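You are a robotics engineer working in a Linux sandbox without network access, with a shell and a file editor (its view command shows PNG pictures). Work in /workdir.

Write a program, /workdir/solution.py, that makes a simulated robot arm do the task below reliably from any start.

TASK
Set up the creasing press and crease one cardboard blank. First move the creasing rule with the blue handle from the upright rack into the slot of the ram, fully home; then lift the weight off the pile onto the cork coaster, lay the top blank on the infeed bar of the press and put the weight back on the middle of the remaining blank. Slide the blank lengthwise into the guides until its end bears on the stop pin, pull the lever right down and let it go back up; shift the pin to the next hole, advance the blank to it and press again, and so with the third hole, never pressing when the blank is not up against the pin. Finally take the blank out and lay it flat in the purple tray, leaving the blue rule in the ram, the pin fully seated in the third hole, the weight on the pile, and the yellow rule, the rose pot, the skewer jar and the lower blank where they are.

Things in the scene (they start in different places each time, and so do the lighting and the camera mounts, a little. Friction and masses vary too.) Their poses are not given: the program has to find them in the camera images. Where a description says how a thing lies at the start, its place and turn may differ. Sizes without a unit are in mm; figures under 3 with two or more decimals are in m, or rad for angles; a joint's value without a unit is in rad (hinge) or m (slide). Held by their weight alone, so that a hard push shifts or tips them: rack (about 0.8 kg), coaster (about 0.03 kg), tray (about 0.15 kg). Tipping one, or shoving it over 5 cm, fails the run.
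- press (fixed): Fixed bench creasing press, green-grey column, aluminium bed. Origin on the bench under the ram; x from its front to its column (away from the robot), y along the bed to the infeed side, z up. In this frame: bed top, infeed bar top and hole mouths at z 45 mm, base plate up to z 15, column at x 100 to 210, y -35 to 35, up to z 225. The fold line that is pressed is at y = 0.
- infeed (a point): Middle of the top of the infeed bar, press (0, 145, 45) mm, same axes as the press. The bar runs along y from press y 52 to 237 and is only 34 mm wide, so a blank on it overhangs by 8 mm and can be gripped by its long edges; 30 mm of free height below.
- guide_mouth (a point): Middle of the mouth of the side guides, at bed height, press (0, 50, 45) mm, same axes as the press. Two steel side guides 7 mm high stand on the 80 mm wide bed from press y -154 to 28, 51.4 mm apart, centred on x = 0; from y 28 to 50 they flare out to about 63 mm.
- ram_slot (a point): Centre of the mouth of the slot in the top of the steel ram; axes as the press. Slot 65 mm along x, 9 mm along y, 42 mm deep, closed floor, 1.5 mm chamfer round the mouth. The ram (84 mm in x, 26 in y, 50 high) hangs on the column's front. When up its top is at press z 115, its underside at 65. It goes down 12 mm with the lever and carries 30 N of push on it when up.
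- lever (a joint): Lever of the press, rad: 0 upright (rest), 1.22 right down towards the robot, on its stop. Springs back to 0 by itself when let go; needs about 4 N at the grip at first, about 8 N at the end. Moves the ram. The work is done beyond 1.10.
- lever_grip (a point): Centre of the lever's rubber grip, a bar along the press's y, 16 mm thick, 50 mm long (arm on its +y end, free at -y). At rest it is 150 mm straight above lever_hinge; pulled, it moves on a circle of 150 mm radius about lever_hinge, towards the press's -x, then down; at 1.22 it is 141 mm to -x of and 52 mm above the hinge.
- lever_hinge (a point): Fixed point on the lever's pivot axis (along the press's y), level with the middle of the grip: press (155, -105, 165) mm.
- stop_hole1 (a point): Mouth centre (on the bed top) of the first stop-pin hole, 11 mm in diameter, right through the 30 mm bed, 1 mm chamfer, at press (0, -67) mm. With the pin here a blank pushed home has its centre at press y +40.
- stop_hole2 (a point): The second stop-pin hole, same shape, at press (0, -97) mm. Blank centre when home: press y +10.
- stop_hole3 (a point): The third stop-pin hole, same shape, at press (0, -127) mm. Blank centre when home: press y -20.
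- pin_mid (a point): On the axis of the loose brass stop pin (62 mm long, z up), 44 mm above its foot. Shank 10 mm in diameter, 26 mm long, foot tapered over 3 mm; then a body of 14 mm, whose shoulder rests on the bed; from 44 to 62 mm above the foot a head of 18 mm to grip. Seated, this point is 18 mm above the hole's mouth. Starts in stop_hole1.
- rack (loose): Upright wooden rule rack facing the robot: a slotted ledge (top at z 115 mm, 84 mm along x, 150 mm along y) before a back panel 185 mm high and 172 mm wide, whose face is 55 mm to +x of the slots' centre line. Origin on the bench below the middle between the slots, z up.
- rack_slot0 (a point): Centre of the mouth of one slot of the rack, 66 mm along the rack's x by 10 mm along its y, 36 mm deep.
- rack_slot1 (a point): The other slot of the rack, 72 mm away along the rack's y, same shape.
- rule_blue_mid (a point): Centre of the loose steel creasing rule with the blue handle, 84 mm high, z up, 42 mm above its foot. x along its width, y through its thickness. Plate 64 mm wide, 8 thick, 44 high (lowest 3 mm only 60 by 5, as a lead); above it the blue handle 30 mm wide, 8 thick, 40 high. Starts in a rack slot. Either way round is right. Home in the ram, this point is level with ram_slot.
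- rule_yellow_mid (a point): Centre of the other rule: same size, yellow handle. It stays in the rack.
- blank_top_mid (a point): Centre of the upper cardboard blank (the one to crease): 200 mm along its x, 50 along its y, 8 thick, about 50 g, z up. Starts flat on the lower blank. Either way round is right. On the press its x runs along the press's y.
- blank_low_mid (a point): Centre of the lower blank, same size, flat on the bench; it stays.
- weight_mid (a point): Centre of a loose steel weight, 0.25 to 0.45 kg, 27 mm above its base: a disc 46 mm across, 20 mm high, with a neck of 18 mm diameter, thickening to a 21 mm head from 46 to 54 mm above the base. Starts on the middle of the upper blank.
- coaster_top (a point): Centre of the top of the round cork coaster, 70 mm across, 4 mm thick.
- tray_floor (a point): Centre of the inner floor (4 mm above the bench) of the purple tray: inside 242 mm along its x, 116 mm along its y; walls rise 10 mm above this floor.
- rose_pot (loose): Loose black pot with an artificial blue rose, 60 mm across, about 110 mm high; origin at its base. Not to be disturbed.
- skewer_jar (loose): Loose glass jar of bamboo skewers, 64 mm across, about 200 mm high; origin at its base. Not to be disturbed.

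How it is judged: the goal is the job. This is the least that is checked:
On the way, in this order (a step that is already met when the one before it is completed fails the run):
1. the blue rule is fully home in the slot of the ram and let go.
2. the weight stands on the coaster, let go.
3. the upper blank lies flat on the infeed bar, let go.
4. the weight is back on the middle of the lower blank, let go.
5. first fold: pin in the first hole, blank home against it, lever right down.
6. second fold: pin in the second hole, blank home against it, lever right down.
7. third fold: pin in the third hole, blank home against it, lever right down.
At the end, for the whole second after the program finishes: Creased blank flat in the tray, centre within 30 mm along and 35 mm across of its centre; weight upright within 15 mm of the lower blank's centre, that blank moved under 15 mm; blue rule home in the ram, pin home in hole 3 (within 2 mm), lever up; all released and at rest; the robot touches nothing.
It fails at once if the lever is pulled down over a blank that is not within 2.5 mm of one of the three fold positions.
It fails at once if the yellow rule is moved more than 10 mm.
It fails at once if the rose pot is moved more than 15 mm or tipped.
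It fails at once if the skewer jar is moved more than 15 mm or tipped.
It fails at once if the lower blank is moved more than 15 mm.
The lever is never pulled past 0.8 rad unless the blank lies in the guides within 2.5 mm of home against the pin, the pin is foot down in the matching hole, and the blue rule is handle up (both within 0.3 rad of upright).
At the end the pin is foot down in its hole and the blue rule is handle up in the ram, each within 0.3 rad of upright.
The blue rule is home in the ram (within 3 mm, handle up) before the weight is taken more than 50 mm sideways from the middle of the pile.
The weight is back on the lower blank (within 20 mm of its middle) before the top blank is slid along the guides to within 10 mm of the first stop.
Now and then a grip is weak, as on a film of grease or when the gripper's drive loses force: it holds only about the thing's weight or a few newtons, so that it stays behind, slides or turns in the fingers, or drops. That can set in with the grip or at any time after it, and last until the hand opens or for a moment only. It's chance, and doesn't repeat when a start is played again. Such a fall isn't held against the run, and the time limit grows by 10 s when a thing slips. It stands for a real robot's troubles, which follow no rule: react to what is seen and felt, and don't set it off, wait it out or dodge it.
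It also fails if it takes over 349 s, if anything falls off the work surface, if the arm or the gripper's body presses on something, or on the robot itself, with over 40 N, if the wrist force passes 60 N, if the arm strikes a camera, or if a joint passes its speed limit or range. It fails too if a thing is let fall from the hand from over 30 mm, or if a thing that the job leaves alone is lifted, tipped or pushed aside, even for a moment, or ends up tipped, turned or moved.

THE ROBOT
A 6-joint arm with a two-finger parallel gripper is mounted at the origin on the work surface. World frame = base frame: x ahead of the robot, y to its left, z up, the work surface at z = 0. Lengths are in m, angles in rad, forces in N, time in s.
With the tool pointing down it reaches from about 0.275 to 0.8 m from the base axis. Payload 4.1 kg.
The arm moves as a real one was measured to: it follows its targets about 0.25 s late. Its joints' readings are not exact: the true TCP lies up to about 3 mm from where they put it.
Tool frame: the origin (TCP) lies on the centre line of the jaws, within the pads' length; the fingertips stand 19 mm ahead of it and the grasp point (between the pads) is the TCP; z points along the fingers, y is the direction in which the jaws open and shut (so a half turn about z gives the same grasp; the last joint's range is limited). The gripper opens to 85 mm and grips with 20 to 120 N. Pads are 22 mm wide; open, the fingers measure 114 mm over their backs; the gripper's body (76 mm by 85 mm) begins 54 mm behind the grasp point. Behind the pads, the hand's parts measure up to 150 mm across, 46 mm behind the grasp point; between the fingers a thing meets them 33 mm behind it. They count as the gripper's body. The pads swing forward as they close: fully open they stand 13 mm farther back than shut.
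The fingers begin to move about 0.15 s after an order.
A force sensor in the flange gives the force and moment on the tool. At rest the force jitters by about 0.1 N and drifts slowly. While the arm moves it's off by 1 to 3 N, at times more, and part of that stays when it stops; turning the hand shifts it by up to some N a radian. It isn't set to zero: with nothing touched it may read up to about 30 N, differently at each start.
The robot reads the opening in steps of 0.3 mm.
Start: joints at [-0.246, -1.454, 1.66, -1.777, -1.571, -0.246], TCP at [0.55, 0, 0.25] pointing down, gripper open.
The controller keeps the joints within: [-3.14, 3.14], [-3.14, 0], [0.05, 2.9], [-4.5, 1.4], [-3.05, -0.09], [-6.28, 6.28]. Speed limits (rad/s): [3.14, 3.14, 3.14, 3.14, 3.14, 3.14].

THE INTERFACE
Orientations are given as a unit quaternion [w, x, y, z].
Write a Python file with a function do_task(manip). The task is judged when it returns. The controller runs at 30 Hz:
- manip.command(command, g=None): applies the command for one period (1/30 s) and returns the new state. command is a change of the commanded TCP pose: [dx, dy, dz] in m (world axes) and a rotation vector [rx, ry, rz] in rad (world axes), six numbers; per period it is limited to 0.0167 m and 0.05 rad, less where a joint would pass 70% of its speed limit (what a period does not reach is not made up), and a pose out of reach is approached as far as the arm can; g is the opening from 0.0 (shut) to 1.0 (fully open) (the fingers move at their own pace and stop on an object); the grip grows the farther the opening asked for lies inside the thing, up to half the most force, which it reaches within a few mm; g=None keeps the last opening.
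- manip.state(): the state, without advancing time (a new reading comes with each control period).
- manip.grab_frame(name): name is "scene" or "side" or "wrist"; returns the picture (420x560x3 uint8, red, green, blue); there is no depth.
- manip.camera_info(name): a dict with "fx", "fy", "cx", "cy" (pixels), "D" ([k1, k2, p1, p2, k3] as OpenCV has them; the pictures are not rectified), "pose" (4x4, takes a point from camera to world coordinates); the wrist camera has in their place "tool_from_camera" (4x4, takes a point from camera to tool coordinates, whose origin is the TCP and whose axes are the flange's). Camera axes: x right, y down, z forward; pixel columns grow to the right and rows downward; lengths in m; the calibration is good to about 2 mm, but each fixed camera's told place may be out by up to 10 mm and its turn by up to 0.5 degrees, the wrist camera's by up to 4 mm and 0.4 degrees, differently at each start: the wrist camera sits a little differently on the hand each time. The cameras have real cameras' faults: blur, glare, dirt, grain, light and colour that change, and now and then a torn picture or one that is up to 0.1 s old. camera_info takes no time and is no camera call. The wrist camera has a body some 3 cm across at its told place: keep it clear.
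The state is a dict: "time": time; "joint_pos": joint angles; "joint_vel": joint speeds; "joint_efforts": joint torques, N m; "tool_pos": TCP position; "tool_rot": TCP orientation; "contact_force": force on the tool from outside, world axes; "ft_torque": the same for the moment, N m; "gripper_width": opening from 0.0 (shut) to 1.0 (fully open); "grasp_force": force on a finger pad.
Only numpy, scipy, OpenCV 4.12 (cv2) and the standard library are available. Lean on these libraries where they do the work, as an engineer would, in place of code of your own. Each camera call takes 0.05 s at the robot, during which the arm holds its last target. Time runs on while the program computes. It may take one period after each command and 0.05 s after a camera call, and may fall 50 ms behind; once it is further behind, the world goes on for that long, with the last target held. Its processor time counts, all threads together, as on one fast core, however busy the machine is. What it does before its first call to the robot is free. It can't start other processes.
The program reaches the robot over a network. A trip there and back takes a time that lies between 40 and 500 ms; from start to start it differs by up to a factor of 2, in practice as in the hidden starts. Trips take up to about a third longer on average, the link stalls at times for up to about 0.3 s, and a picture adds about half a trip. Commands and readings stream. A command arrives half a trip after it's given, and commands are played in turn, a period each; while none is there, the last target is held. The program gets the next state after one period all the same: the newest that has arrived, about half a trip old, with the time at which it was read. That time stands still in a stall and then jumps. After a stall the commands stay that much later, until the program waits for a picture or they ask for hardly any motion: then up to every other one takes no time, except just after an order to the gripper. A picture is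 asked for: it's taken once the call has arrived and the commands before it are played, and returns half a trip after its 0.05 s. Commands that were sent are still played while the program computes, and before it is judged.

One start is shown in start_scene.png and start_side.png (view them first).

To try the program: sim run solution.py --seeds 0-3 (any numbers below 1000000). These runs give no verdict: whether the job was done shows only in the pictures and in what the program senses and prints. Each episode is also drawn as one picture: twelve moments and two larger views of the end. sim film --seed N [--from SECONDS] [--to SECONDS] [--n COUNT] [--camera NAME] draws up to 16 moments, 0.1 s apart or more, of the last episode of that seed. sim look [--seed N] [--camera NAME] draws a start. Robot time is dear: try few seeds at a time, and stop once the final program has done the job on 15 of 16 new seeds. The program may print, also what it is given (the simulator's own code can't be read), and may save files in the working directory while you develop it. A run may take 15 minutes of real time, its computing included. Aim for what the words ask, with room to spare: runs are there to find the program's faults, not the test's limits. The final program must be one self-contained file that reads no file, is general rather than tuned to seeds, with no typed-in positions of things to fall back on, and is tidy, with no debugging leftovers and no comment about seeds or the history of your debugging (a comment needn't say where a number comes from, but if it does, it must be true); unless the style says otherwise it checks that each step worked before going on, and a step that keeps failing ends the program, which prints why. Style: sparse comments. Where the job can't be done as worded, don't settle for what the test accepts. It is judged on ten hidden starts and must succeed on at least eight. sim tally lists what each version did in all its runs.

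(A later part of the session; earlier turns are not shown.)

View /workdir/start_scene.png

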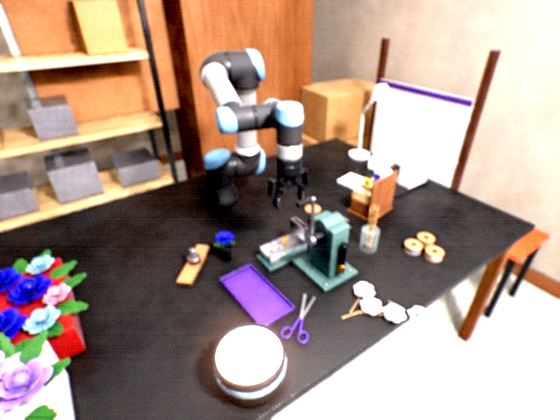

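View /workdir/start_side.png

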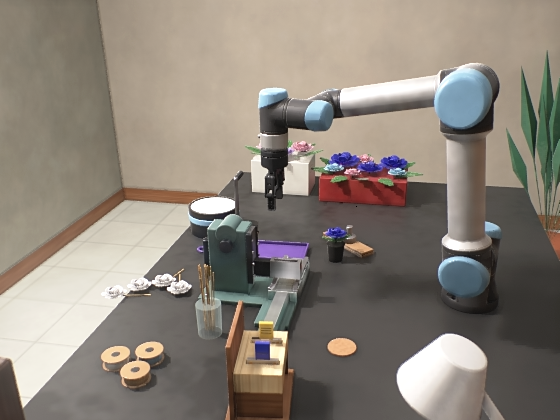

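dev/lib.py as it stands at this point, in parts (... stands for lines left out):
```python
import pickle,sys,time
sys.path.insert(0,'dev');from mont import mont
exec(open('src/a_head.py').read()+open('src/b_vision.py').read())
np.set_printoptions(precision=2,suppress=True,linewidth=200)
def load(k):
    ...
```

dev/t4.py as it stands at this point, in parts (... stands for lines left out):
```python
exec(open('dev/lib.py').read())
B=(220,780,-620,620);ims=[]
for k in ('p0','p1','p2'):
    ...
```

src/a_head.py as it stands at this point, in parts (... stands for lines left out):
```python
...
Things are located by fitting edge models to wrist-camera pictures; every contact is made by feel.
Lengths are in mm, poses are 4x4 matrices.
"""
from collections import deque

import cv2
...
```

```bash
cd /workdir; python3 dev/tr.py 1 128.3 129.0; python3 - <<'E'
s=open('src/b_vision.py').read()
s=s.replace("[(17, 56), (17, 237), (-17, 237), (-17, 56)]","[(16.3, 56), (16.3, 237), (-16.3, 237), (-16.3, 56)]").replace("rectangle(-33, 33, -5, 5, 114)","rectangle(-33.4, 33.4, -5.6, 5.6, 114)").replace("45, 5.7, 24","45, 5.8, 24")
s=s.replace('''def chain(corners, z, step=3.0):
    rows = []
    for a, b in zip(corners, corners[1:]):
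        a, b = np.array([*a, z], float), np.array([*b, z], float)
''','''def chain(corners, z=None, step=3.0):
    rows = []
    corners = np.array([c if z is None else (*c, z) for c in corners], float)
    for a, b in zip(corners, corners[1:]):
''')
s=s.replace('''

# ---------------------------------------------------------------- vision''','''
# The rule and the pin have their origin at the foot; these are the edges that show from +x when they are held.
HELD_RULE = [("grey", 0, np.vstack([chain([(15, -4, 44), (32, -4, 44), (32, -4, 3)], step=2),
                                    chain([(15, 4, 44), (32, 4, 44), (32, 4, 3)], step=2),
                                    chain([(32, -3), (32, 3)], 44, 0.3), chain([(32, -3), (32, 3)], 3, 0.6),
                                    chain([(15, -3), (15, 3)], 84, 0.4)])),
             ("blue", 1, np.vstack([chain([(15, -3), (15, 3)], 44, 0.3), chain([(15, 4, 44), (15, 4, 84)], step=2),
                                    chain([(15, 4), (-10, 4)], 84, 2)]))]
PIN_SIDE = [(9, 62), (9, 44), (7, 44), (7, 26), (5, 26), (5, 3), (3, 0)]
HELD_PIN = [("warm", 1, np.vstack([chain([(-0.3 * r, -0.95 * r, z) for r, z in PIN_SIDE[2:]], step=1.5),
                                   chain([(0.3 * r, 0.95 * r, z) for r, z in PIN_SIDE[:1:-1]], step=1.5),
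                                   np.roll(circle(0, 0, 2, 4.6, 72), 18, axis=0)[:30],
                                   circle(0, 0, 62, 8.6, 72)[22:46]]))]
FALLEN_RULE = [("blue", 1, rectangle(2, 42, -15, 15, 8, 1.5)),
               ("grey", 0, chain([(2, 15), (2, 32), (-42, 32), (-42, -32), (2, -32), (2, -15)], 8, 2))]
FALLEN_PIN = [("warm", 1, chain([(z - 31, r) for r, z in PIN_SIDE] + [(z - 31, -r) for r, z in PIN_SIDE[::-1]]
                                + [(31, 9)], 7, 1.5))]


# ---------------------------------------------------------------- vision''')
s=s.replace('''def match_edges(''','''def rate(view, model, poses):
    """How well the picture's edges agree with the model in each of the poses (0 to 1)."""
    poses, scores = np.array(poses), []
    for shade, sign, edges in model:
        image = cv2.GaussianBlur(view.shade(shade), (0, 0), 1.2)
        slopes = np.dstack([cv2.Sobel(image, -1, 1, 0), cv2.Sobel(image, -1, 0, 1)]) / 8
        pixels, further = (view.project(points @ poses[:, :3, :3].transpose(0, 2, 1) + poses[:, None, :3, 3])
                           for points in (edges[:, :3], edges[:, :3] + edges[:, 3:]))
        along, slope = unit(further - pixels), sample(slopes, pixels)
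        strength = np.linalg.norm(slope, axis=-1)
        across = (unit(slope) * along[..., ::-1]) @ (1, -1)
        scores.append((sign * across if sign else 2 * across ** 2 - 1) * strength / (strength + 3))
    return np.hstack(scores).mean(axis=1)


def match_edges(''')
open('src/b_vision.py','w').write(s)
E
cat > dev/t7.py <<'E'
exec(open('dev/lib.py').read())
ims=[]
for a in sys.argv[1:]:
  k,r,p=a.split(':');d,cam,V=load(k);cam.mount=d['views'][-1][3]
  for idx,M,L in ((r,HELD_RULE,69),(p,HELD_PIN,57)):
    for i in eval('['+idx+']'):
        v=V[i];G=pose((0,0,L),FLIP);t=time.time()
        g=np.array([(x,y,z,a) for x in(-1,0,1) for y in (-.6,0,.6) for z in np.arange(-28,33,2) for a in np.arange(-.6,.61,.03)])
        Ps=np.tile(np.eye(4),(len(g),1,1));Ps[:,:3,:3]=rot(g[:,3:]*(0,1,0));Ps[:,:3,3]=np.einsum('nij,nj->ni',Ps[:,:3,:3],g[:,:3])
        s=rate(v,M,v.tool@Ps@G);near=(abs(g[:,2])<=2)&(abs(g[:,3])<.01);far=(abs(g[:,2])>6)|(abs(g[:,3])>.1)
        print(k,i,'best',g[s.argmax()],s.max().round(2),'near',s[near].max().round(2),'far',g[far][s[far].argmax()],s[far].max().round(2),round(time.time()-t,2))
        ims.append(draw(v,M,v.tool@Ps[s.argmax()]@G,3,(400,600)))
mont(ims,5,'/tmp/m.png')
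E
OMP_NUM_THREADS=1 python3 dev/t7.py a1:12,13:25,26
```

View /tmp/m.png

```text
128.31 [550.47 -82.89  83.75] lag [ 0.03 -0.01 12.26] F [-0.4 -0.3  0.2] w 15.6/8 g 58
128.34 [550.47 -82.89  85.05] lag [ 0.03 -0.01 12.29] F [ 0.7 -0.4 -0.7] w 15.6/8 g 58
128.38 [550.48 -82.89  86.37] lag [ 0.02 -0.01 12.3 ] F [ 0.3 -0.2 -0.6] w 15.6/8 g 58
128.41 [550.48 -82.9   87.69] lag [ 0.02 -0.   12.32] F [ 0.3  0.8 -0.7] w 15.6/8 g 58
128.44 [550.49 -82.9   89.01] lag [ 0.01 -0.   12.33] F [ 0.2  1.1 -0.8] w 15.6/8 g 58
128.47 [550.49 -82.9   90.34] lag [ 0.01 -0.   12.34] F [-0.1  1.  -0.8] w 15.6/8 g 58
128.51 [550.48 -82.9   91.67] lag [ 0.02 -0.   12.34] F [ 0.1  0.5 -0.6] w 15.6/8 g 58
128.54 [550.48 -82.9   92.99] lag [ 0.02 -0.   12.35] F [-0.9  0.5  0. ] w 15.6/8 g 58
128.57 [550.48 -82.9   94.32] lag [ 0.02  0.   11.82] F [-0.3  0.8  0.3] w 15.6/8 g 58
128.61 [550.49 -82.91  95.66] lag [ 0.01  0.01 10.61] F [-0.1  0.5  0.9] w 15.6/8 g 58
128.64 [550.49 -82.9   96.99] lag [0.01 0.   9.15] F [ 0.5  0.5 -0.1] w 15.6/8 g 58
128.68 [550.49 -82.9   98.32] lag [ 0.01 -0.    7.42] F [-0.5  0.7  0.3] w 16.9/8 g 19
128.71 [550.5  -82.9   99.62] lag [ 0.   -0.    5.45] F [-0.2  0.8 -0.3] w 17.5/8 g 6
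128.74 [550.51 -82.91 100.84] lag [-0.01  0.01  3.83] F [0.2 0.5 0.3] w 17.8/8 g 4
128.78 [550.53 -82.92 101.91] lag [-0.03  0.02  2.76] F [-0.3  0.2 -0.1] w 17.8/8 g 3
128.81 [550.53 -82.92 102.76] lag [-0.03  0.02  1.92] F [ 0.   0.1 -0.2] w 15.6/8 g 59
128.84 [550.54 -82.92 103.4 ] lag [-0.04  0.02  1.27] F [-0.3  0.7  0. ] w 15.6/8 g 59
128.88 [550.53 -82.92 103.83] lag [-0.03  0.02  0.84] F [ 0.1  0.6 -0.1] w 15.6/8 g 59
128.91 [550.52 -82.91 104.1 ] lag [-0.02  0.01  0.58] F [-0.2  0.2 -0.1] w 15.6/8 g 59
128.94 [550.5  -82.9  104.27] lag [-0.   0.   0.4] F [-0.5  0.4  0.1] w 15.6/8 g 59
128.97 [550.48 -82.9  104.37] lag [ 0.02 -0.    0.3 ] F [-0.5  0.4 -0. ] w 15.6/8 g 59
a1 12 best [1. 0. 0. 0.] 0.48 near 0.48 far [ 1.   -0.6   4.   -0.12] 0.33 0.42
a1 13 best [ 1.  0. -2.  0.] 0.57 near 0.57 far [ 0.    0.6  -2.    0.12] 0.42 0.29
a1 25 best [  1.    -0.6  -24.     0.03] 0.55 near 0.34 far [  1.    -0.6  -24.     0.03] 0.55 0.23
a1 26 best [ 0.  -0.6  4.   0. ] 0.61 near 0.6 far [  1.    -0.6  -16.    -0.06] 0.57 0.22
```

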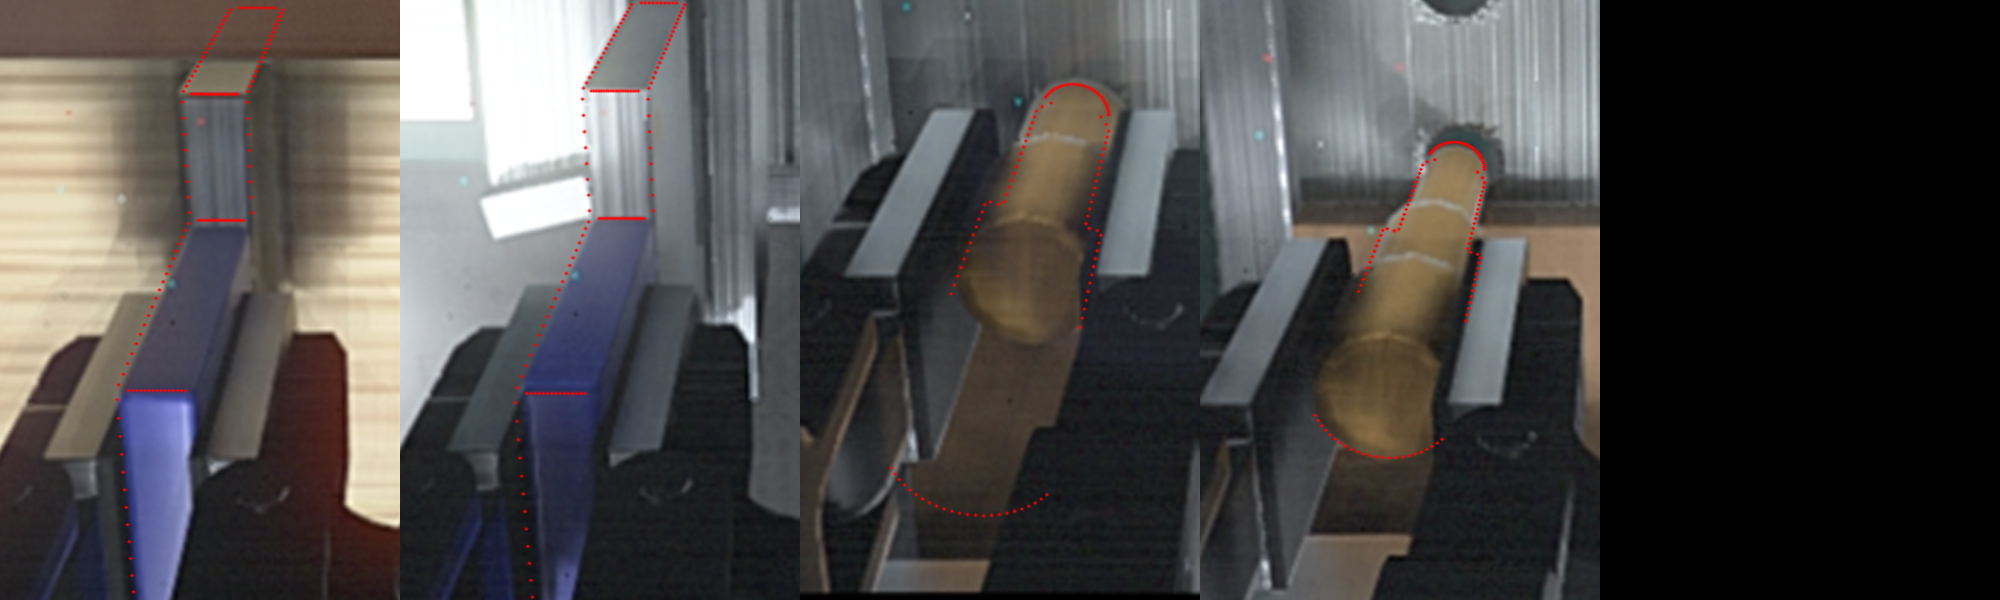

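```bash
cd /workdir; python3 - <<'E'
s=open('src/b_vision.py').read()
a=s.index('HELD_PIN =');b=s.index('FALLEN_RULE =');s=s[:a]+'SEATED_PIN = [("warm", 1, circle(0, 0, 81, 9, 48))]\n'+s[b:]
s=s.replace("# The rule and the pin have their origin at the foot; these are the edges that show from +x when they are held.\nHELD_RULE","# Origin at the foot; these are the edges that show when the hand holds the rule or hovers over it.\nRULE_EDGE")
s=s.replace("HELD_RULE","RULE_EDGE")
s=s.replace('''    def rectify(self''','''    def ignore(self, points):
        cv2.polylines(self.free, [np.rint(self.project(points)).astype(np.int32)], True, 0, 3)

    def rectify(self''')
open('src/b_vision.py','w').write(s)
s=open('src/c_arm.py').read()
a=s.index('    def path(self');b=s.index('    def move(self')
s=s[:a]+'''    def knots(self, goals):
        """Position, unwrapped heading and lean of the target and of each goal."""
        rows, turn = [], self.state["joint_pos"][0] - self.state["joint_pos"][5]
        for T in [self.target, *goals]:
            turn = next_heading(turn, heading(T))
            rows.append(np.r_[T[:3, 3], turn, Rotation.from_matrix(rot(-UP * turn) @ T[:3, :3] @ FLIP).as_rotvec()])
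        return np.array(rows)

    def path(self, goals, speed):
        """Poses, one a period, along straight lines through the goals, with the corners eased."""
        knots = self.knots(goals)
        legs = np.diff(knots, axis=0)
        swing = legs[:, 3] - np.diff(np.arctan2(knots[:, 1], knots[:, 0]))
        spans = np.max([np.linalg.norm(legs[:, :3], axis=1) / speed,
                        np.linalg.norm(legs[:, 3:], axis=1) / 1.4, np.abs(swing) / 1.8], axis=0)
        times = np.r_[0, np.cumsum(spans + 1e-6)]
        half = 1 if speed < 100 else 4 if self.held else 3
        clock = np.arange(-half, times[-1] / DT + half + 1) * DT
        rows = uniform_filter1d(resample(clock, times, knots), 2 * half + 1, axis=0, mode="nearest")
        return [from_knot(row) for row in rows[1:]]

'''+s[b:]
s=s.replace('def shifted(','''def from_knot(row):
    return pose(row[:3], rot(UP * row[3]) @ rot(row[4:]) @ FLIP)


def resample(wanted, known, rows):
    return np.column_stack([np.interp(wanted, known, column) for column in rows.T])


def shifted(''')
s=s.replace('speed=340','speed=420').replace('self.asked, self.held = 85.0, None','self.asked, self.held, self.lost_at = 85.0, None, None')
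s=s.replace('''            self.held = None
            raise''','''            self.held, self.lost_at = None, self.position
            raise''')
a=s.index('    def feel(self');b=s.index('    def yielding')
s=s[:a]+'''    def feel(self, direction, distance, stop=4.0, lead=1.3, give=False):
        """Creeps along direction until something resists; tells whether it did within distance.

        The target is never more than lead ahead of the hand, which bounds the force even if the link stalls.
        With give, the hand yields sideways and stops only once it makes no more headway.
        """
        def ahead():
            return (self.target[:3, 3] - self.position) @ direction

        self.tare()
        start, slack, recent = self.position, max(ahead(), 0), deque(maxlen=24)
        for _ in range(int(distance / lead / DT) + 90):
            resisted = -self.force(2) @ direction > stop
            recent.append((self.position - start) @ direction)
            stuck = len(recent) == recent.maxlen and recent[-1] - recent[0] < 0.1
            slowed = len(recent) > 6 and recent[-1] - recent[-3] < 0.5 * (recent[-1] - recent[0]) * 2 / (len(recent) - 1)
            if recent[-1] > distance or stuck or (resisted and not give and (slowed or -self.force(2) @ direction > 2 * stop)):
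                break
            shift = direction * min(slack + (0.8 if resisted else lead) - ahead(), 0.4)
            self.step(shifted(self.target, shift + give * self.yielding(direction)))
        stopped = recent[-1] <= distance
        back = direction * (slack - ahead())
        rest = shifted(self.target, back)
        if stopped and not give:
            self.step(shifted(rest, back))
            self.wait(DT)
        self.step(rest)
        self.wait(0.3)
        return stopped

'''+s[b:]
s=s.replace('np.linalg.norm(side) - 2, 0, 20) * 0.1','np.linalg.norm(side) - 1.5, 0, 20) * 0.12')
s=s.replace('abs(self.opening - width) > 3:','not width - 4.5 < self.opening < width + 2.5:')
s=s.replace('self.held = self.opening','self.held = width').replace('self.held - 4.5','self.held - 6')
open('src/c_arm.py','w').write(s)
E
cat > src/d_job.py <<'E'
# ---------------------------------------------------------------- getting about

BENCH = (100, 800, -680, 680)
LEVEL = (10, 10, 0, 0, 0, 0.1)
ROUND = (10, 10, 0, 0, 0, 0)
ANY_YAW = np.arange(24) * PI / 12
EITHER_WAY = np.array([0, PI])


class Cell:
    """The arm and a map of what stands on the bench."""

    def __init__(self, manip):
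        self.arm = Arm(manip)
        self.solids = {}
        self.load = np.empty((0, 3))
        self.bench = 0.0

    def obstacles(self, but=()):
        return [box for name, boxes in self.solids.items() if name not in but for box in boxes]

    def floor(self, point, but=()):
        return max([self.bench] + [box.top for box in self.obstacles(but) if box.top < 60 and box.gap(point) <= 0])

    def outline(self, opening):
        """Points on the leading faces of the hand, the camera and the load, in the tool frame."""
        x, y, z = self.arm.camera.mount[:3, 3]
        faces = [(-w, w, y0, y1, z1) for w, y0, y1, _, z1 in finger_boxes(opening)]
        faces += [(-38, 38, -43, 43, -54), (38, x + 18, y - 18, y + 18, z + 18), (-45, 45, -45, 45, -150)]
        return np.vstack([rectangle(*face, step=12)[:, :3] for face in faces] + [self.load] * bool(self.arm.held))

    def clearances(self, poses, opening):
        shape, ring = self.outline(opening), circle(0, 0, -50, 55, 12)[:, :3]
        wrists = [at(T, (0, 0, -260)) for T in poses]
        points = np.array([np.vstack([at(T, shape), w - 100 * unit(w * (1, 1, 0)) + ring]) for T, w in zip(poses, wrists)])
        taller = [box for box in self.obstacles(["weight"]) if box.top > min(points[..., 2].min() + 10, 100)]
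        return np.min([np.maximum(box.gap(points), points[..., 2] - box.top) for box in taller], axis=(0, 2))

    def roomiest(self, poses, opening):
        """The pose with the most room round it; of the roomy ones, that which needs the least turning."""
        turns = [abs(np.diff(self.arm.knots([T])[:, 3])[0]) for T in poses]
        stretch = [max(abs(np.linalg.norm(at(T, (0, 0, -260))[:2]) - 520) - 230, 0) for T in poses]
        return poses[np.argmax(np.minimum(self.clearances(poses, opening), 30) - 3 * np.array(turns) - stretch)]

    def plan(self, goal, opening):
        """A way to above goal that clears everything; a load stays low and over bare bench where it can."""
        ends = self.arm.knots([goal])
        a, b = ends[:, :2]
        routes = [ends[:, :2]]
        if self.arm.held and np.linalg.norm(b - a) > 200:
            bearings = np.linspace(np.arctan2(a[1], a[0]), np.arctan2(b[1], b[0]), 8)[1:-1]
            routes += [np.vstack([a, r * np.c_[np.cos(bearings), np.sin(bearings)], b]) for r in (320, 365, 410, 455)]
        shape, margin, plans = self.outline(opening), 30 if self.arm.held else 15, []
        for route in routes:
            run = np.r_[0, np.cumsum(np.linalg.norm(np.diff(route, axis=0), axis=1) + 1e-6)]
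            rows = np.linspace(*ends, 30)
            rows[:, :2], rows[:, 2] = resample(np.linspace(0, run[-1], 30), run, route), 0
            swept = np.vstack([at(from_knot(row), shape) for row in rows])
            height = margin + max([self.bench - swept[:, 2].min()] + [
                box.top - swept[box.gap(swept) < 18, 2].min(initial=1e3) for box in self.obstacles()])
            covered = np.mean(np.min([box.gap(rows) for box in self.obstacles()], axis=0) < 35)
            plans.append((run[-1] * (1 + 3 * covered) + 3 * height, height, rows))
        _, height, rows = min(plans, key=lambda plan: plan[0])
        rows[:, 2] = np.linspace(*np.maximum(ends[:, 2], height), 30)
        return [from_knot(row) for row in rows]

    def travel(self, goal, opening=None, within=0.25):
        """Up, across and down to goal, changing to the given opening on the way across."""
        arm = self.arm
        way = self.plan(goal, max(opening or 0, arm.opening))
        speed = 300 if arm.held else 420
        if way[0][2, 3] > arm.target[2, 3] + 1:
            arm.move(way[0], speed=speed, within=25)
        if opening is not None:
            arm.asked = opening
        arm.move(*way, speed=speed, within=15)
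        if opening is not None and abs(arm.opening - opening) > 5:
            arm.jaws(opening)
        arm.move(goal, speed=min(speed, 340), within=within)

    def rise(self, height, speed=200, within=3.0, limit=30):
        self.arm.move(shifted(self.arm.target, UP * height), speed=speed, within=within, limit=limit)

    def look_down(self, point, height, yaws=None):
        """A picture from straight above point, which then shows clear of the fingers."""
        poses = []
        for yaw in heading(self.arm.target) + ANY_YAW[::2] if yaws is None else yaws:
            T = hand((0, 0, 0), yaw, rot(UP * yaw) @ (0, -0.22, 0))
            poses.append(shifted(T, point + UP * height - at(T, self.arm.camera.mount[:3, 3])))
        T = self.roomiest(poses, 85)
        while self.clearances([T], 85)[0] < 15:
            T = shifted(T, UP * 15)
        self.travel(T, 85, within=0.6)
        return self.arm.look()

    def scan(self):
        views = []
        self.rise(max(400 - self.arm.position[2], 0), 420, within=40)
        for y, lean in ((-290, -0.42), (-150, -0.22), (50, -0.2), (230, -0.12), (380, -0.03)):
            self.arm.asked = 85
            self.arm.move(hand((490, y, 480), -PI / 2, (lean, 0, 0)), within=1)
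            views.append(self.arm.look())
        return views

    def hunt(self, last_seen):
        """Yields ever wider views, and the area to search in them, for a thing that has gone astray."""
        spot = last_seen if self.arm.lost_at is None else self.arm.lost_at
        self.arm.lost_at = None
        spot = spot * (1, 1, 0)
        yield [self.look_down(unit(spot) * max(np.linalg.norm(spot), 370), 480)], around(spot, 200)
        yield self.scan(), BENCH

    def attempt(self, what, step, *args):
        arm = self.arm
        for _ in range(4):
            try:
                return step(*args)
            except Failed as failure:
                print(f"{arm.state['time']:.0f} s, {what}: {failure}")
            with suppress(Failed):
                arm.settle(arm.target, 0.5)
                if arm.held:
                    arm.feel(-UP, 200, lead=1.6)
            if arm.asked < arm.opening - 2 or arm.lost_at is not None:
                arm.release(min(arm.asked + 26, 85))
        raise Failed(f"could not {what}")


# ---------------------------------------------------------------- the job

RULE_GRASP = pose((0, 0, 69), FLIP)
PIN_GRASP = pose((0, 0, 57), FLIP)
RULE_SHAPE = np.vstack([rectangle(-32, 32, -4, 4, z, 12)[:, :3] for z in (0, 44)])
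PIN_SHAPE = circle(0, 0, 0, 5, 6)[:, :3]
PRESS_BOXES = [(-38, 50, -167, 243, 0, 15), (50, 225, -75, 75, 0, 15), (-40, 40, -155, 52, 0, 45),
               (-17, 17, 52, 237, 0, 45), (-9, 9, -136, -58, 0, 81), (-42, 90, -13, 13, 65, 115),
               (82, 215, -70, 55, 0, 225), (145, 165, -132, -65, 0, 324)]
RACK_BOXES = [(-50, 75, -86, 86, 0, 115), (-32, 32, -41, 41, 0, 163), (55, 66, -86, 86, 0, 185)]
TRAY_BOXES = [(-124, 124, -61, 61, 0, 4), (-124, 124, 58, 61, 0, 14), (-124, 124, -61, -58, 0, 14),
              (121, 124, -61, 61, 0, 14), (-124, -121, -61, 61, 0, 14)]
HOPS = [(0, 0), (1, 0), (-1, 0), (0, 1), (0, -1), (2, 0), (-2, 0), (0, 2), (0, -2), (3.5, 0), (-3.5, 0)]


def rule_in_plane(view, T, pivot, xs, zs, angles):
    """Where the rule is that was at T and may have slid and turned in its own plane, and how well that fits."""
    def best(*ranges):
        grid = np.stack(np.meshgrid(*ranges), axis=-1).reshape(-1, 4)
        moves = np.tile(np.eye(4), (len(grid), 1, 1))
        moves[:, :3, :3] = rot(grid[:, 3:] * (0, 1, 0))
        moves[:, :3, 3] = UP * pivot + np.einsum("nij,nj->ni", moves[:, :3, :3], grid[:, :3] - UP * pivot)
        scores = rate(view, RULE_EDGE, T @ moves)
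        move = moves[scores.argmax()]
        move[1, 3] = 0
        dbg('  rule', grid[scores.argmax()], scores.max())
        return T @ move, scores.max()

    unmoved = best(np.arange(-2, 2.1, 0.25), np.arange(-1.2, 1.3, 0.4), [0], [0])
    moved = best(xs, [-0.4, 0.4], zs, angles)
    return moved if moved[1] > unmoved[1] + 0.1 else unmoved


class Job(Cell):
    def run(self):
        self.survey()
        self.attempt("put the blue rule in the ram", self.mount_rule)
        self.attempt("put the weight on the coaster", self.move_weight, at(self.coaster, (0, 0, 4)))
        self.attempt("lay the blank on the infeed bar", self.move_blank, self.on_bed(147), (10, 4, 0.05))
        self.attempt("put the weight back on the pile", self.move_weight, at(self.lower, (0, 0, 8)))
        for hole in range(3):
            if hole:
                self.attempt(f"move the pin to hole {hole + 1}", self.move_pin, hole)
            self.attempt(f"feed the blank to stop {hole + 1}", self.feed, hole)
            self.attempt(f"press fold {hole + 1}", self.pull_lever)
        self.attempt("draw the blank out of the guides", self.draw_out)
        self.attempt("lay the blank in the tray", self.move_blank, shifted(self.tray, UP * 4), (15, 20, 0.12))

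    def at_press(self, x, y, z, turn=-PI / 2, lean=(0, 0, 0)):
        return hand(at(self.press, (x, y, z)), yaw_of(self.press) + turn, self.press[:3, :3] @ lean)

    def on_bed(self, y):
        return flat_pose(*at(self.press, (0, y, 45)), yaw_of(self.press) - PI / 2)

    # ------------------------------------------------------------ mapping

    def survey(self):
        def find(name, model, yaws, least, boxes, z=0):
            taken = [Box(box.T, *np.c_[box.low, box.high].ravel(), box.pad + 25) for box in self.obstacles()]
            T, score = search(views, model, yaws, BENCH, self.bench + z, avoid=taken)
            dbg(name, T[:2, 3], yaw_of(T), score)
            if score < least:
                raise Failed(f"cannot see the {name}")
            self.solids[name] = [Box(T, *box) for box in boxes]
            return T

        views = self.scan()
        facing, lying = np.arange(-0.9, 0.91, 0.03), np.arange(0, PI, 0.04)
        self.press = find("press", BED, facing, 0.4, PRESS_BOXES)
        self.calibrate()
        self.rack = find("rack", RACK + RACK_SLOTS, facing, 0.35, RACK_BOXES)
        self.tray = find("tray", TRAY, lying, 0.3, TRAY_BOXES)
        find("rose", ROSE, [0], 0.35, [(0, 0, 0, 0, 0, 115, 42)])
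        self.blank = find("pile", BLANK, lying, 0.4, [(-100, 100, -25, 25, -8, 0)], 8)
        self.coaster = find("coaster", COASTER, [0], 0.35, [(0, 0, 0, 0, 0, 4, 35)])
        find("jar", JAR, [0], 0.1, [(0, 0, 0, 0, 0, 205, 42)])
        self.note_blank(fit(views, BLANK, self.blank, LEVEL, (4, 2.5))[0])
        self.lower = shifted(self.blank, -8 * UP)
        self.note_weight(at(self.blank, (0, 0, 8)))
        self.rule_slot = None

    def calibrate(self):
        """Fits the press and the camera's mount together to views from three sides, then feels for the height."""
        views = []
        for x, y, turn in ((0, 110, PI / 2), (-20, -45, PI / 2), (-25, -30, 0), (-20, -55, -PI / 2), (0, 130, -PI / 2)):
            self.travel(self.at_press(x, y, 225, turn), 85)
            views.append(self.arm.look())
        yaws = yaw_of(self.press) + np.arange(-0.03, 0.031, 0.015)
        starts = [search([view], PRESS, yaws, around(self.press[:3, 3], 15), scale=1.5)[0] for view in views]
        hiding = [Box(self.press, -41, 90, -12, 12, 65, 110), Box(self.press, -10, 10, -77, -57, 45, 81)]
        m0 = self.arm.camera.mount #dbg
        self.press, share = fit(views, PRESS, self.press, (10, 10, 2, 0.002, 0.002, 0.1), (6, 6, 5, 4, 4), hiding,
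                                (2, 2, 2, 0.004, 0.004, 0.004), starts)
        dbg('press', self.press[:3, 3], yaw_of(self.press), share, (self.arm.camera.mount - m0)[:3, 3])
        if share < 0.4:
            raise Failed("the close views of the press do not agree")
        spot = at(self.press, (0, 100, 45))
        error = self.touch(hand(spot, yaw_of(self.press) - PI / 2), 7, 8) - spot[2]
        dbg('z error', error)
        self.press = shifted(self.press, UP * error)
        self.arm.camera.mount[2, 3] -= error
        self.bench = self.press[2, 3]
        self.solids["press"] = [Box(self.press, *box) for box in PRESS_BOXES]

    def touch(self, tips, above, below, **how):
        """Height of the surface that the shut fingertips should meet when they are at the pose tips."""
        self.travel(shifted(tips @ pose(-19 * UP), UP * above), 0)
        if not self.arm.feel(-UP, above + below, **how):
            raise Failed("felt no surface where one should be")
        return at(self.arm.tool, 19 * UP)[2]

    # ------------------------------------------------------------ rule and pin

    def insert(self, seat, grasp, depth, gap, measure=None):
        """Lowers the held thing into its seat, trying round about if it catches on the mouth, and lets it go.

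        grasp is the tool's pose on the thing. Tells whether it was felt to bottom at just the right height.
        """
        arm = self.arm
        way = 1
        for hop in HOPS:
            home = shifted(seat @ grasp, seat[:3, :2] @ hop * way)
            arm.move(shifted(home, UP * (depth + gap)), speed=60, limit=15)
            stopped = arm.feel(-UP, depth + gap + 4, lead=1.5, give=True)
            short = arm.position[2] - home[2, 3]
            dbg('insert', hop, stopped, short, arm.force())
            if not any(hop):
                way = np.copysign(1, arm.force() @ seat[:3, 0])
            if measure and not (stopped and abs(short) < 1.5):
                grasp = measure(grasp)
            if arm.position[2] - (seat @ grasp)[2, 3] < depth - 8:
                arm.release(arm.held + 20)
                return stopped and abs(short) < 1.5
            gap = max(arm.position[2] - (seat @ grasp)[2, 3] - depth + 2, 0)
            self.rise(2, 60, 1)
        raise Failed("it does not go in")

    def right_fallen(self, model, length, width, slope, shape, seats, last_seen):
        """Grips a lying rule or pin at 45 degrees by its top end, so that the hand can stand it up over a seat."""
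        arm = self.arm
        for views, area in self.hunt(last_seen):
            tall = [box for box in self.obstacles(["press"]) if box.top > 50]
            T, score = max((search(views, model, np.arange(0, 2 * PI, 0.15), area, self.bench + z, 2.0, tall)
                            for z in (0, 45)), key=lambda found: found[1])
            view = self.look_down(T[:3, 3], 260)
            T, score = search([view], model, np.arange(0, 2 * PI, 0.06), around(T[:3, 3], 25), self.floor(T[:3, 3]), 1.0)
            dbg('fallen', T[:3, 3], yaw_of(T), score)
            if score > 0.45:
                break
        else:
            raise Failed("cannot find it lying flat anywhere")
        T = fit([view], model, T, LEVEL, (4, 2.5))[0]
        corner = np.array([length / 2 - 4, 0, 21.2])
        above = [hand(at(T, corner + 12 * UP), yaw, T[:3, 1] * PI / 4) for yaw in yaw_of(T) + EITHER_WAY]
        self.travel(self.roomiest(above, width + 14), width + 14)
        arm.feel(-UP, 18)
        self.rise(0.7 * (tip_ahead(width) - tip_ahead(width + 14)) + 0.8, 60, 0.25)
        arm.grip(width)
        lying = T @ pose(7 * UP if slope else 4 * UP, rot((0, PI / 2 - slope, 0)) @ rot(UP * PI / 2)) @ pose(-length / 2 * UP)
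        grasp = np.linalg.inv(lying) @ arm.tool
        self.load = inside(grasp, shape)
        self.rise(25, 60)
        hover = self.roomiest([shifted(seat @ grasp, UP * (length * 0.6)) for seat in seats], width + 20)
        self.travel(hover)
        return shifted(hover, -UP * (length * 0.6)) @ np.linalg.inv(grasp), grasp

    def find_rule_slot(self):
        view = self.look_down(at(self.rack, (10, 0, 115)), 270, [yaw_of(self.rack)])
        self.rack, share = fit([view], RACK, self.rack, LEVEL, (9, 5, 3))
        handles = [at(self.rack, np.mgrid[-20:21, y - 8:y + 9, 150:151].reshape(3, 1, -1).T) for y in SLOT_Y]
        warmth = [sample(view.shade("warm"), view.project(points)).mean() for points in handles]
        dbg('rack', self.rack[:3, 3], share, np.array(warmth))
        if share < 0.35:
            raise Failed("cannot make out the rack")
        return self.rack @ pose((0, SLOT_Y[np.argmin(warmth)], 79))

    def rule_standing_in(self, slot):
        self.travel(shifted(slot @ RULE_GRASP, UP * 85), 85, within=0.6)
        T, score = rule_in_plane(self.arm.look(), slot, 36, np.arange(-9, 10, 1.5), np.arange(0, 43, 3),
                                 np.arange(-0.7, 0.71, 0.04))
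        return T if score > 0.3 else None

    def rule_in_hand(self, grasp):
        view = self.arm.look()
        T, _ = rule_in_plane(view, view.tool @ np.linalg.inv(grasp), grasp[2, 3], np.arange(-3, 3.1, 1.5),
                             np.arange(-32, 21, 2), np.arange(-0.48, 0.49, 0.03))
        return np.linalg.inv(T) @ view.tool

    def mount_rule(self):
        arm = self.arm
        seat = flat_pose(*at(self.press, (0, 0, 73)), yaw_of(self.press))
        if self.rule_slot is None:
            rule = self.rule_slot = self.find_rule_slot()
        else:
            slots = sorted((self.rule_slot, seat), key=lambda T: np.linalg.norm(T[:3, 3] - arm.position))
            rule = next((T for T in map(self.rule_standing_in, slots) if T is not None), None)
        if rule is None:
            seats = [seat @ flat_pose(0, 0, 0, yaw) for yaw in EITHER_WAY]
            home = self.insert(*self.right_fallen(FALLEN_RULE, 84, 30, 0, RULE_SHAPE, seats, seat[:3, 3]), 42, 7)
        else:
            self.travel(rule @ pose(38 * UP) @ RULE_GRASP, 30, within=1.5)
            arm.move(rule @ RULE_GRASP, speed=90, limit=12)
            arm.grip(8)
            self.load = inside(RULE_GRASP, RULE_SHAPE)
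            self.rise(45, 80, within=8, limit=15)
            self.travel(shifted(seat @ RULE_GRASP, UP * 80), within=0.6)
            grasp = self.rule_in_hand(RULE_GRASP)
            slid = np.abs(grasp - RULE_GRASP)[2].max() > 1e-3
            home = self.insert(seat, grasp, 42, 12 if slid else 5, self.rule_in_hand)
        self.solids["rule"] = [Box(self.press, -15, 15, -4, 4, 0, 157)]
        if not home:
            top = seat @ pose(84 * UP, FLIP)
            proud = self.touch(top, 36, 4, lead=1.5, give=True) - top[2, 3]
            dbg('proud', proud)
            if proud > 2:
                raise Failed(f"the rule stands {proud:.0f} mm proud")

    def view_bed(self):
        return self.look_down(at(self.press, (0, -50, 53)), 290, [yaw_of(self.press) - PI / 2])

    def pin_hole(self, view):
        """The hole in which the pin is seen to stand, or None."""
        play = np.mgrid[-2:2.1:0.5, -2:2.1:0.5, 0:1].reshape(3, -1).T
        scores = [rate(view, SEATED_PIN, [self.press @ pose(p + (0, y, 0)) for p in play]).max() for y in HOLE_Y]
        dbg('pin', np.array(scores))
        return int(np.argmax(scores)) if max(scores) > 0.35 else None

    def move_pin(self, hole):
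        arm = self.arm
        seats = [flat_pose(*at(self.press, (0, y, 19)), yaw_of(self.press) - PI / 2) for y in HOLE_Y]
        source = self.pin_hole(self.view_bed())
        if source is None:
            turns = [seats[hole] @ flat_pose(0, 0, 0, yaw) for yaw in ANY_YAW]
            self.insert(*self.right_fallen(FALLEN_PIN, 62, 18, 0.097, PIN_SHAPE, turns, seats[hole][:3, 3]), 26, 7)
        elif source != hole:
            self.travel(seats[source] @ PIN_GRASP, 36)
            arm.grip(18)
            grasp = np.linalg.inv(seats[source]) @ arm.tool
            self.rise(31, 60, 0.5, limit=20)
            if arm.feel(unit((seats[hole] - seats[source])[:3, 3]), 2.5, stop=3):
                raise Failed("the pin did not come clear of its hole")
            self.insert(seats[hole], grasp, 26, 5)
        if self.pin_hole(self.view_bed()) != hole:
            raise Failed("the pin is not in the hole")

    # ------------------------------------------------------------ weight

    def note_weight(self, base):
        self.weight = base
        self.solids["weight"] = [Box(pose(base), 0, 0, 0, 0, 0, 54, 23)]

    def see_weight(self, point):
        view = self.look_down(point, 300)
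        T, _ = search([view], WEIGHT, [0], around(point, 40), point[2], 1.0)
        T, score = search([view], WEIGHT, [0], around(T[:3, 3], 8), self.floor(T[:3, 3], ["weight"]), 0.7)
        dbg('weight', T[:3, 3], T[:3, 3] - point, score)
        if score > 0.35:
            self.note_weight(T[:3, 3])
        return score > 0.35

    def find_weight(self):
        if self.arm.lost_at is None and self.see_weight(self.weight):
            return
        for views, area in self.hunt(self.weight):
            tall = [box for box in self.obstacles(["weight"]) if box.top > 70]
            T, _ = max((search(views, WEIGHT, [0], area, self.bench + z, 1.5, tall) for z in (0, 8, 16, 45)),
                       key=lambda found: found[1])
            if self.see_weight(T[:3, 3]):
                return
        raise Failed("cannot find the weight standing anywhere")

    def move_weight(self, place):
        arm = self.arm
        expected = self.weight
        self.find_weight()
        if np.linalg.norm((self.weight - place)[:2]) < 7:
            return
        grasp = self.roomiest([hand(self.weight + 45 * UP, yaw) for yaw in heading(arm.target) + ANY_YAW], 45)
        if np.linalg.norm(self.weight - expected) < 20:
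            self.travel(grasp, 45)
        else:
            self.travel(shifted(grasp, 20 * UP), 45)
            arm.feel(-UP, 20, lead=1.6)
        arm.grip(21)
        del self.solids["weight"]
        self.load = circle(0, 0, 45, 23, 12)[:, :3]
        self.rise(20, 90, within=8)
        # It starts high because the weight may have slid down in the fingers.
        self.travel(self.roomiest([hand(place + 71 * UP, yaw) for yaw in heading(arm.target) + ANY_YAW], 45))
        arm.look() #dbg
        r = arm.feel(-UP, 32, stop=5, lead=1.5)
        dbg('weight down', r, arm.position - place)
        arm.release(45)
        self.note_weight(place)
        if not self.see_weight(place) or np.linalg.norm((self.weight - place)[:2]) > 7:
            raise Failed("the weight is not standing in its place")

    # ------------------------------------------------------------ blank

    def note_blank(self, T):
        self.blank = T
        high = at(T, BLANK[0][2][:, :3])[:, 2].max()
        self.solids["blank"] = [Box(flat_pose(*T[:2, 3], 0, yaw_of(T)), -100, 100, -25, 25, 0, high)]

    def see_blank(self, view, play=30):
        """Looks for the blank lying flat near where it should be."""
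        yaws = yaw_of(self.blank) + np.arange(-0.12, 0.13, 0.03)
        T, _ = search([view], BLANK, yaws, around(self.blank[:3, 3], play), self.blank[2, 3], 1.5)
        hiding = [Box(self.press, -42, 90, -13, 13, 65, 115), Box(self.press, -16, 16, -5, 5, 115, 158)]
        T, share = fit([view], BLANK, T, LEVEL, (5, 3), hiding)
        dbg('blank', T[:3, 3], inside(self.blank, T[:3, 3]), wrap(yaw_of(T) - yaw_of(self.blank)), share)
        if share > 0.55:
            self.note_blank(T)
        return share > 0.55

    def view_blank(self):
        return self.look_down(self.blank[:3, 3], 340, yaw_of(self.blank) + EITHER_WAY)

    def find_blank(self):
        if self.arm.lost_at is None and self.see_blank(self.view_blank()):
            return
        lower_edges = at(self.lower, BLANK[0][2][:, :3])
        for views, area in self.hunt(self.blank[:3, 3]):
            for view in views:
                view.ignore(lower_edges)
            T, score = max((search(views, STRAY_BLANK, np.arange(0, PI, 0.04), area, self.bench + z) for z in (4, 22, 45)),
                           key=lambda found: found[1])
            dbg('stray blank', T[:3, 3], yaw_of(T), score)
            if score > 0.35:
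                views = [self.look_down(at(T, (0, y, 0)), 340, yaw_of(T) + EITHER_WAY) for y in (-45, 45)]
                for view in views:
                    view.ignore(lower_edges)
                yaws = yaw_of(T) + np.arange(-0.12, 0.13, 0.03)
                starts = [search([view], BLANK, yaws, around(T[:3, 3], 30), T[2, 3], 2.0)[0] for view in views]
                T, share = fit(views, BLANK, T, (20, 20, 20, 0.15, 0.2, 0.1), (14, 10, 7, 4, 3), starts=starts)
                dbg('  fit', T[:3, 3], T[:3, 2], share)
                if share > 0.55 and T[2, 2] > 0.75:
                    return self.note_blank(T)
            if np.linalg.norm((self.blank - self.lower)[:2, 3]) < 50 and self.see_blank(self.view_blank()):
                return
        raise Failed("cannot find the blank")

    def lies_at(self, place, tolerance):
        x, y, z = inside(place, self.blank[:3, 3])
        turn = wrap(yaw_of(self.blank) - yaw_of(place), PI)
        return np.all(np.abs([x, y, turn]) < tolerance) and abs(z) < 4 and self.blank[2, 2] > 0.997

    def pick_blank(self):
        arm, T = self.arm, self.blank
        tips = [T @ pose(8 * UP, rot(UP * yaw) @ FLIP) for yaw in EITHER_WAY]
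        grasp = self.roomiest([t @ pose(UP * (6 - tip_ahead(50))) for t in tips], 66)
        if self.lies_at(self.on_bed(145), (60, 12, 0.3)):
            self.travel(grasp, 66)
        else:
            tip = grasp @ pose(UP * (tip_ahead(50) - 6))
            error = self.touch(tip, 6, 12) - tip[2, 3]
            dbg('top', error)
            if error < -4 and self.lies_at(shifted(self.lower, 8 * UP), (6, 6, 0.06)):
                self.note_blank(self.on_bed(145))
                raise Failed("only the lower blank is on the pile")
            self.rise(2, 60, 1)
            arm.jaws(66)
            grasp = shifted(grasp, UP * error)
            if self.lies_at(shifted(self.lower, 8 * UP), (20, 20, 0.3)):
                arm.move(grasp, speed=60, limit=12)
            elif arm.feel(grasp[:3, 2], np.linalg.norm(grasp[:3, 3] - arm.position) + 4):
                self.rise(4.5, 60, 0.25)
            else:
                arm.move(grasp, speed=60)
        arm.grip(50)
        self.load = rectangle(-100, 100, -25, 25, 18, 12)[:, :3]
        self.rise(20, 90, within=8, limit=15)

    def move_blank(self, place, tolerance):
        arm = self.arm
        self.find_blank()
        if self.lies_at(place, tolerance):
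            return
        self.pick_blank()
        self.travel(self.roomiest([hand(at(place, 27 * UP), yaw) for yaw in yaw_of(place) + EITHER_WAY], 64))
        self.note_blank(place)
        arm.look() #dbg
        r = arm.feel(-UP, 13)
        dbg('blank down', r, inside(place, arm.position))
        arm.release(64)
        if not (self.see_blank(self.view_blank()) and self.lies_at(place, tolerance)):
            raise Failed("the blank is not lying in its place")

    def blank_y(self):
        return inside(self.press, self.blank[:3, 3])[1]

    def see_blank_in_guides(self, view):
        """Finds how far along the bed the blank lies, from whichever of its ends show."""
        ys = np.arange(-30, 170, 0.5)
        scores = rate(view, BLANK_ENDS, [self.on_bed(y) for y in ys])
        dbg('in guides', ys[scores.argmax()], scores.max(), 'next', scores[abs(ys - ys[scores.argmax()]) > 6].max())
        if scores.max() < 0.25:
            raise Failed("cannot see the blank on the press")
        self.note_blank(self.on_bed(ys[scores.argmax()]))

    def slide_blank(self, distance):
        """Moves the blank along the bed, gripping it as near its middle as the ram allows."""
        arm = self.arm
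        y = self.blank_y()
        self.travel(self.at_press(0, max(y, 72), 58, lean=(-0.15, 0, 0)), 68)
        arm.grip(50)
        arm.move(shifted(arm.target, distance * self.press[:3, 1]), speed=90 if distance > 0 else 35, within=1.5, limit=25)
        dbg('slid', arm.force())
        arm.release(68)
        self.note_blank(self.on_bed(y + distance))

    def view_infeed(self):
        return self.look_down(at(self.press, (0, 110, 53)), 340, [yaw_of(self.press) - PI / 2])

    def feed(self, hole):
        """Pushes the blank's end with the shut fingers until it is felt, and then seen, to bear on the pin."""
        arm = self.arm
        ahead, home = -self.press[:3, 1], HOLE_Y[hole] + 107
        if self.blank_y() > 110:
            self.slide_blank(100 - self.blank_y())
        self.see_blank_in_guides(self.view_infeed())
        if self.blank_y() > 110:
            raise Failed("the blank stayed behind")
        self.travel(self.at_press(0, self.blank_y() + 117, 67), 0, within=1)
        arm.move(self.at_press(0, home + 115, 67), speed=50, within=0.5, limit=12)
        stopped = arm.feel(ahead, 8, lead=1.0)
        off = inside(self.press, arm.position)[1] - 111 - home
        dbg('fed', stopped, off, arm.force())
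        arm.move(shifted(arm.target, -4 * ahead), speed=60, within=2)
        view = self.view_bed()
        self.see_blank_in_guides(view)
        if not stopped or abs(off) > 2.5 or abs(self.blank_y() - home) > 2.5 or self.pin_hole(view) != hole:
            raise Failed("the blank is not up against the pin")

    def draw_out(self):
        for _ in range(3):
            self.slide_blank(min(145 - self.blank_y(), 100))
            self.see_blank_in_guides(self.view_infeed())
            if self.blank_y() > 135:
                return
        raise Failed("the blank stayed in the guides")

    # ------------------------------------------------------------ lever

    def pull_lever(self):
        """Hooks the grip loosely between the fingers, leads it round onto its stop and follows it back up."""
        def slack(angle):
            return 8 * np.array([np.cos(0.45 * angle), 0, np.sin(0.45 * angle)])

        def on_arc(angle):
            grip = hinge + 150 * np.array([-np.sin(angle), 0, np.cos(angle)])
            return self.at_press(*grip - slack(angle), lean=(0, -0.45 * angle, 0))

        arm, hinge = self.arm, np.array([155, -108, 165])
        arc = [on_arc(angle) for angle in np.linspace(-0.055, 1.19, 20)]
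        self.travel(shifted(arc[0], UP * 42), 32, within=1.5)
        arm.move(arc[0], speed=120, within=4, limit=15)
        arm.move(*arc[1:], speed=120, within=4)
        stopped = arm.feel(self.press[:3, :3] @ (-np.cos(1.21), 0, -np.sin(1.21)), 14)
        x, _, z = inside(self.press, arm.position) + slack(1.19) - hinge
        dbg('lever', stopped, round(np.arctan2(-x, z), 3) * 100, arm.force())
        arm.move(*arc[::-1], speed=200, within=10)
        self.rise(45, within=10)
        if not stopped or np.arctan2(-x, z) < 1.17:
            raise Failed("the lever was not felt to reach its stop")


def do_task(manip):
    try:
        Job(manip).run()
        print("done")
    except Failed as failure:
        print(f"gave up: {failure}")
E
python3 - <<'E'
s=open('/workdir/src/b_vision.py').read()
s=s.replace('COASTER = [','''STRAY_BLANK = BLANK + [("warm", 1, rectangle(-100, 100, -25, 25, 8, 4))]
BLANK_ENDS = [(shade, 1, np.vstack([chain([(100 * s, -24 * s), (100 * s, 24 * s)], 8, 1) for s in (-1, 1)]))
              for shade in ("card", "warm")]
COASTER = [''',1)
open('/workdir/src/b_vision.py','w').write(s)
E
sed -i 's/^from collections import deque/&\nfrom contextlib import suppress/' src/a_head.py
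cat src/*.py > /tmp/p.py; dev/run.sh /tmp/p.py 0-1
```

```text
seed 0: ran (190.17 s, 3.83 s of it while the program computed)
  peaks (forces smoothed over 0.04 s; joint_speed as a share of its limit): {'wrist_N': 29.77, 'joint_speed': 0.55}
  printed:
       9.1 press [ 507.5 -102.5] -0.09 0.83
      21.4 press [ 505.17 -106.99    0.4 ] -0.08 0.78 [ 2.68 -1.86  0.4 ]
      26.2 z error -1.95
      26.2 rack [535.  452.5] 0.15 0.77
      26.2 tray [ 600.  -382.5] 3.12 0.78
      26.2 rose [ 390.  -117.5] 0.0 0.87
      26.2 pile [ 405. -375.] 1.76 0.86
      26.2 coaster [405.  202.5] 0.0 0.73
      26.2 jar [630.  262.5] 0.0 0.43
      31.7 rack [533.1  455.34  -1.55] 1.0 [ 54.01 -15.45]
      40.3   rule [ 0.5 -0.4  0.   0. ] 0.64
      40.3   rule [-1.5  0.4 -4.   0. ] 0.65
      53.8 insert (0, 0) False -4.5 [-0.38 -0.36 -0.17]
      54.1   rule [-2.   0.4  0.   0. ] 0.49
      54.1   rule [-1.5  -0.4   2.    0.03] 0.52
      66.2 proud 0.17
      68.4 weight [ 403.44 -377.49   14.45] [-2.  -6.6  0. ] 0.42
      82.0 weight down True [ 0.   -0.03 45.44]
      84.4 weight [402.4  202.9    2.45] [-2.6  0.4  0. ] 0.39
      86.9 blank [ 403.13 -376.84    6.45] [-5.48  3.26  0.  ] 0.0 1.0
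      90.7 top 0.2
     101.9 blank down True [ 0.    0.11 18.34]
     104.4 blank [518.15  39.52  43.84] [-0.2   1.03  0.  ] 0.0 0.98
     106.1 weight [402.8  203.3    2.45] [0.4 0.4 0. ] 0.48
     119.7 weight down True [ 0.04 -0.09 44.99]
     122.1 weight [ 407.24 -370.69    6.45] [1.8 0.2 0. ] 0.44
     127.5 slid [-2.27  0.44  0.58]
     130.1 in guides 105.5 0.43 next 0.07
     136.2 fed True -0.96 [0.05 4.48 0.11]
     139.0 in guides 40.0 0.44 next 0.39
     139.0 pin [ 0.36 -0.05  0.06]
     146.0 lever True 122.6 [-5.43  2.63  7.54]
     150.4 pin [0.36 0.   0.06]
     165.6 insert (0, 0) True -0.01 [0.32 0.18 6.37]
     168.5 pin [-0.12  0.64  0.06]
     170.0 in guides 106.5 0.44 next 0.19
     176.9 fed True -1.03 [0.4  4.08 0.88]
     180.0 in guides 127.0 0.38 next 0.35
    180 s, feed the blank to stop 2: the blank is not up against the pin
    183 s, feed the blank to stop 2: the fingers closed to 40 mm on a thing of 50 mm
    186 s, feed the blank to stop 2: the fingers closed to 40 mm on a thing of 50 mm
    189 s, feed the blank to stop 2: the fingers closed to 40 mm on a thing of 50 mm
    gave up: could not feed the blank to stop 2
seed 1: ran (262.35 s, 4.07 s of it while the program computed)
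  peaks (forces smoothed over 0.04 s; joint_speed as a share of its limit): {'wrist_N': 29.0, 'joint_speed': 0.53}
  printed:
       8.9 press [550.  -12.5] 0.06 0.92
      21.2 press [545.74 -15.97  -0.95] 0.07 0.92 [ 2.79  1.9  -0.95]
      25.7 z error -0.42
      25.7 rack [482.5 492.5] -0.21 0.86
      25.7 tray [ 490.  -412.5] 0.04 0.83
      25.7 rose [ 397.5 -132.5] 0.0 0.83
      25.7 pile [ 517.5 -247.5] 0.04 0.92
      25.7 coaster [497.5 327.5] 0.0 0.94
      25.7 jar [637.5 302.5] 0.0 0.42
      31.1 rack [481.48 493.44  -1.37] 1.0 [-20.16  82.57]
      39.0   rule [0.  0.4 0.  0. ] 0.64
      39.0   rule [0.  0.4 0.  0. ] 0.64
      51.5 insert (0, 0) True 0.27 [ 0.26 -0.08  5.68]
      54.1 weight [ 506.87 -249.41   14.63] [-10.   -2.4   0. ] 0.68
    58 s, put the weight on the coaster: it slipped out of the fingers
      62.2 weight [ 508.57 -247.77   14.63] [ 0.8  2.1 16. ] 0.67
      75.8 weight down True [ 0.04 -0.02 45.22]
      79.6 weight [496.2  328.9    2.63] [-1.3  1.4  0. ] 0.63
      82.2 blank [ 514.15 -248.11    6.63] [-2.77 -0.99  0.  ] 0.0 1.0
      87.0 top -0.02
      97.7 blank down True [-0.    0.07 18.46]
     100.2 blank [536.12 131.91  43.66] [-1.2   0.76  0.  ] -0.0 1.0
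     102.8 weight [498.   331.1    2.63] [1.8 2.2 0. ] 0.62
     117.9 weight down True [-0.04  0.01 45.15]
     120.2 weight [ 514.57 -248.91    6.63] [-2.3 -1.9  0. ] 0.65
     125.9 slid [-0.36  0.4  -0.18]
     128.4 in guides 130.5 0.86 next 0.19
    128 s, feed the blank to stop 1: the blank stayed behind
     132.3 slid [-7.58  3.38 11.36]
     134.8 in guides 100.5 0.43 next 0.34
     140.8 fed True -1.07 [-0.4   3.58 -0.39]
     143.6 in guides 40.5 0.68 next 0.46
     143.6 pin [0.83 0.05 0.12]
     150.5 lever True 123.1 [-6.44  1.31  7.92]
     154.9 pin [0.83 0.04 0.12]
     169.7 insert (0, 0) True -0.07 [-0.35 -0.3   5.89]
     172.6 pin [-0.09  0.88  0.1 ]
     174.1 in guides 41.0 0.44 next 0.41
     179.4 fed True -1.12 [-0.34  3.68 -0.74]
     182.5 in guides 10.5 0.8 next 0.46
     182.5 pin [0.05 0.86 0.1 ]
     189.4 lever True 123.1 [-6.18  0.99  7.86]
     193.8 pin [0.03 0.86 0.12]
     209.1 insert (0, 0) True -0.07 [-0.4   0.32  5.74]
     212.0 pin [ 0.04 -0.03  0.87]
     213.6 in guides 10.5 0.44 next 0.42
     218.8 fed True -1.18 [0.17 3.86 0.77]
     221.8 in guides -20.0 0.81 next 0.46
     221.8 pin [0.08 0.02 0.86]
     228.7 lever True 123.1 [-6.08  1.1   7.49]
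     236.8 slid [-0.38 -1.21  5.14]
     239.3 in guides 80.5 0.44 next 0.42
     243.5 slid [ 0.41 -1.13  4.76]
     246.0 in guides 144.5 0.87 next 0.26
     247.2 blank [536.45 128.55  43.66] [-0.33  0.85  0.  ] -0.0 1.0
     258.5 blank down True [ 0.02 -0.08 18.3 ]
     261.0 blank [ 491.37 -412.89    2.63] [ 1.36 -0.44  0.  ] 0.0 1.0
    done
seed 0 drawn, picture: /workdir/pics/film_15_0.png
seed 1 drawn, picture: /workdir/pics/film_15_1.png
2 run
```

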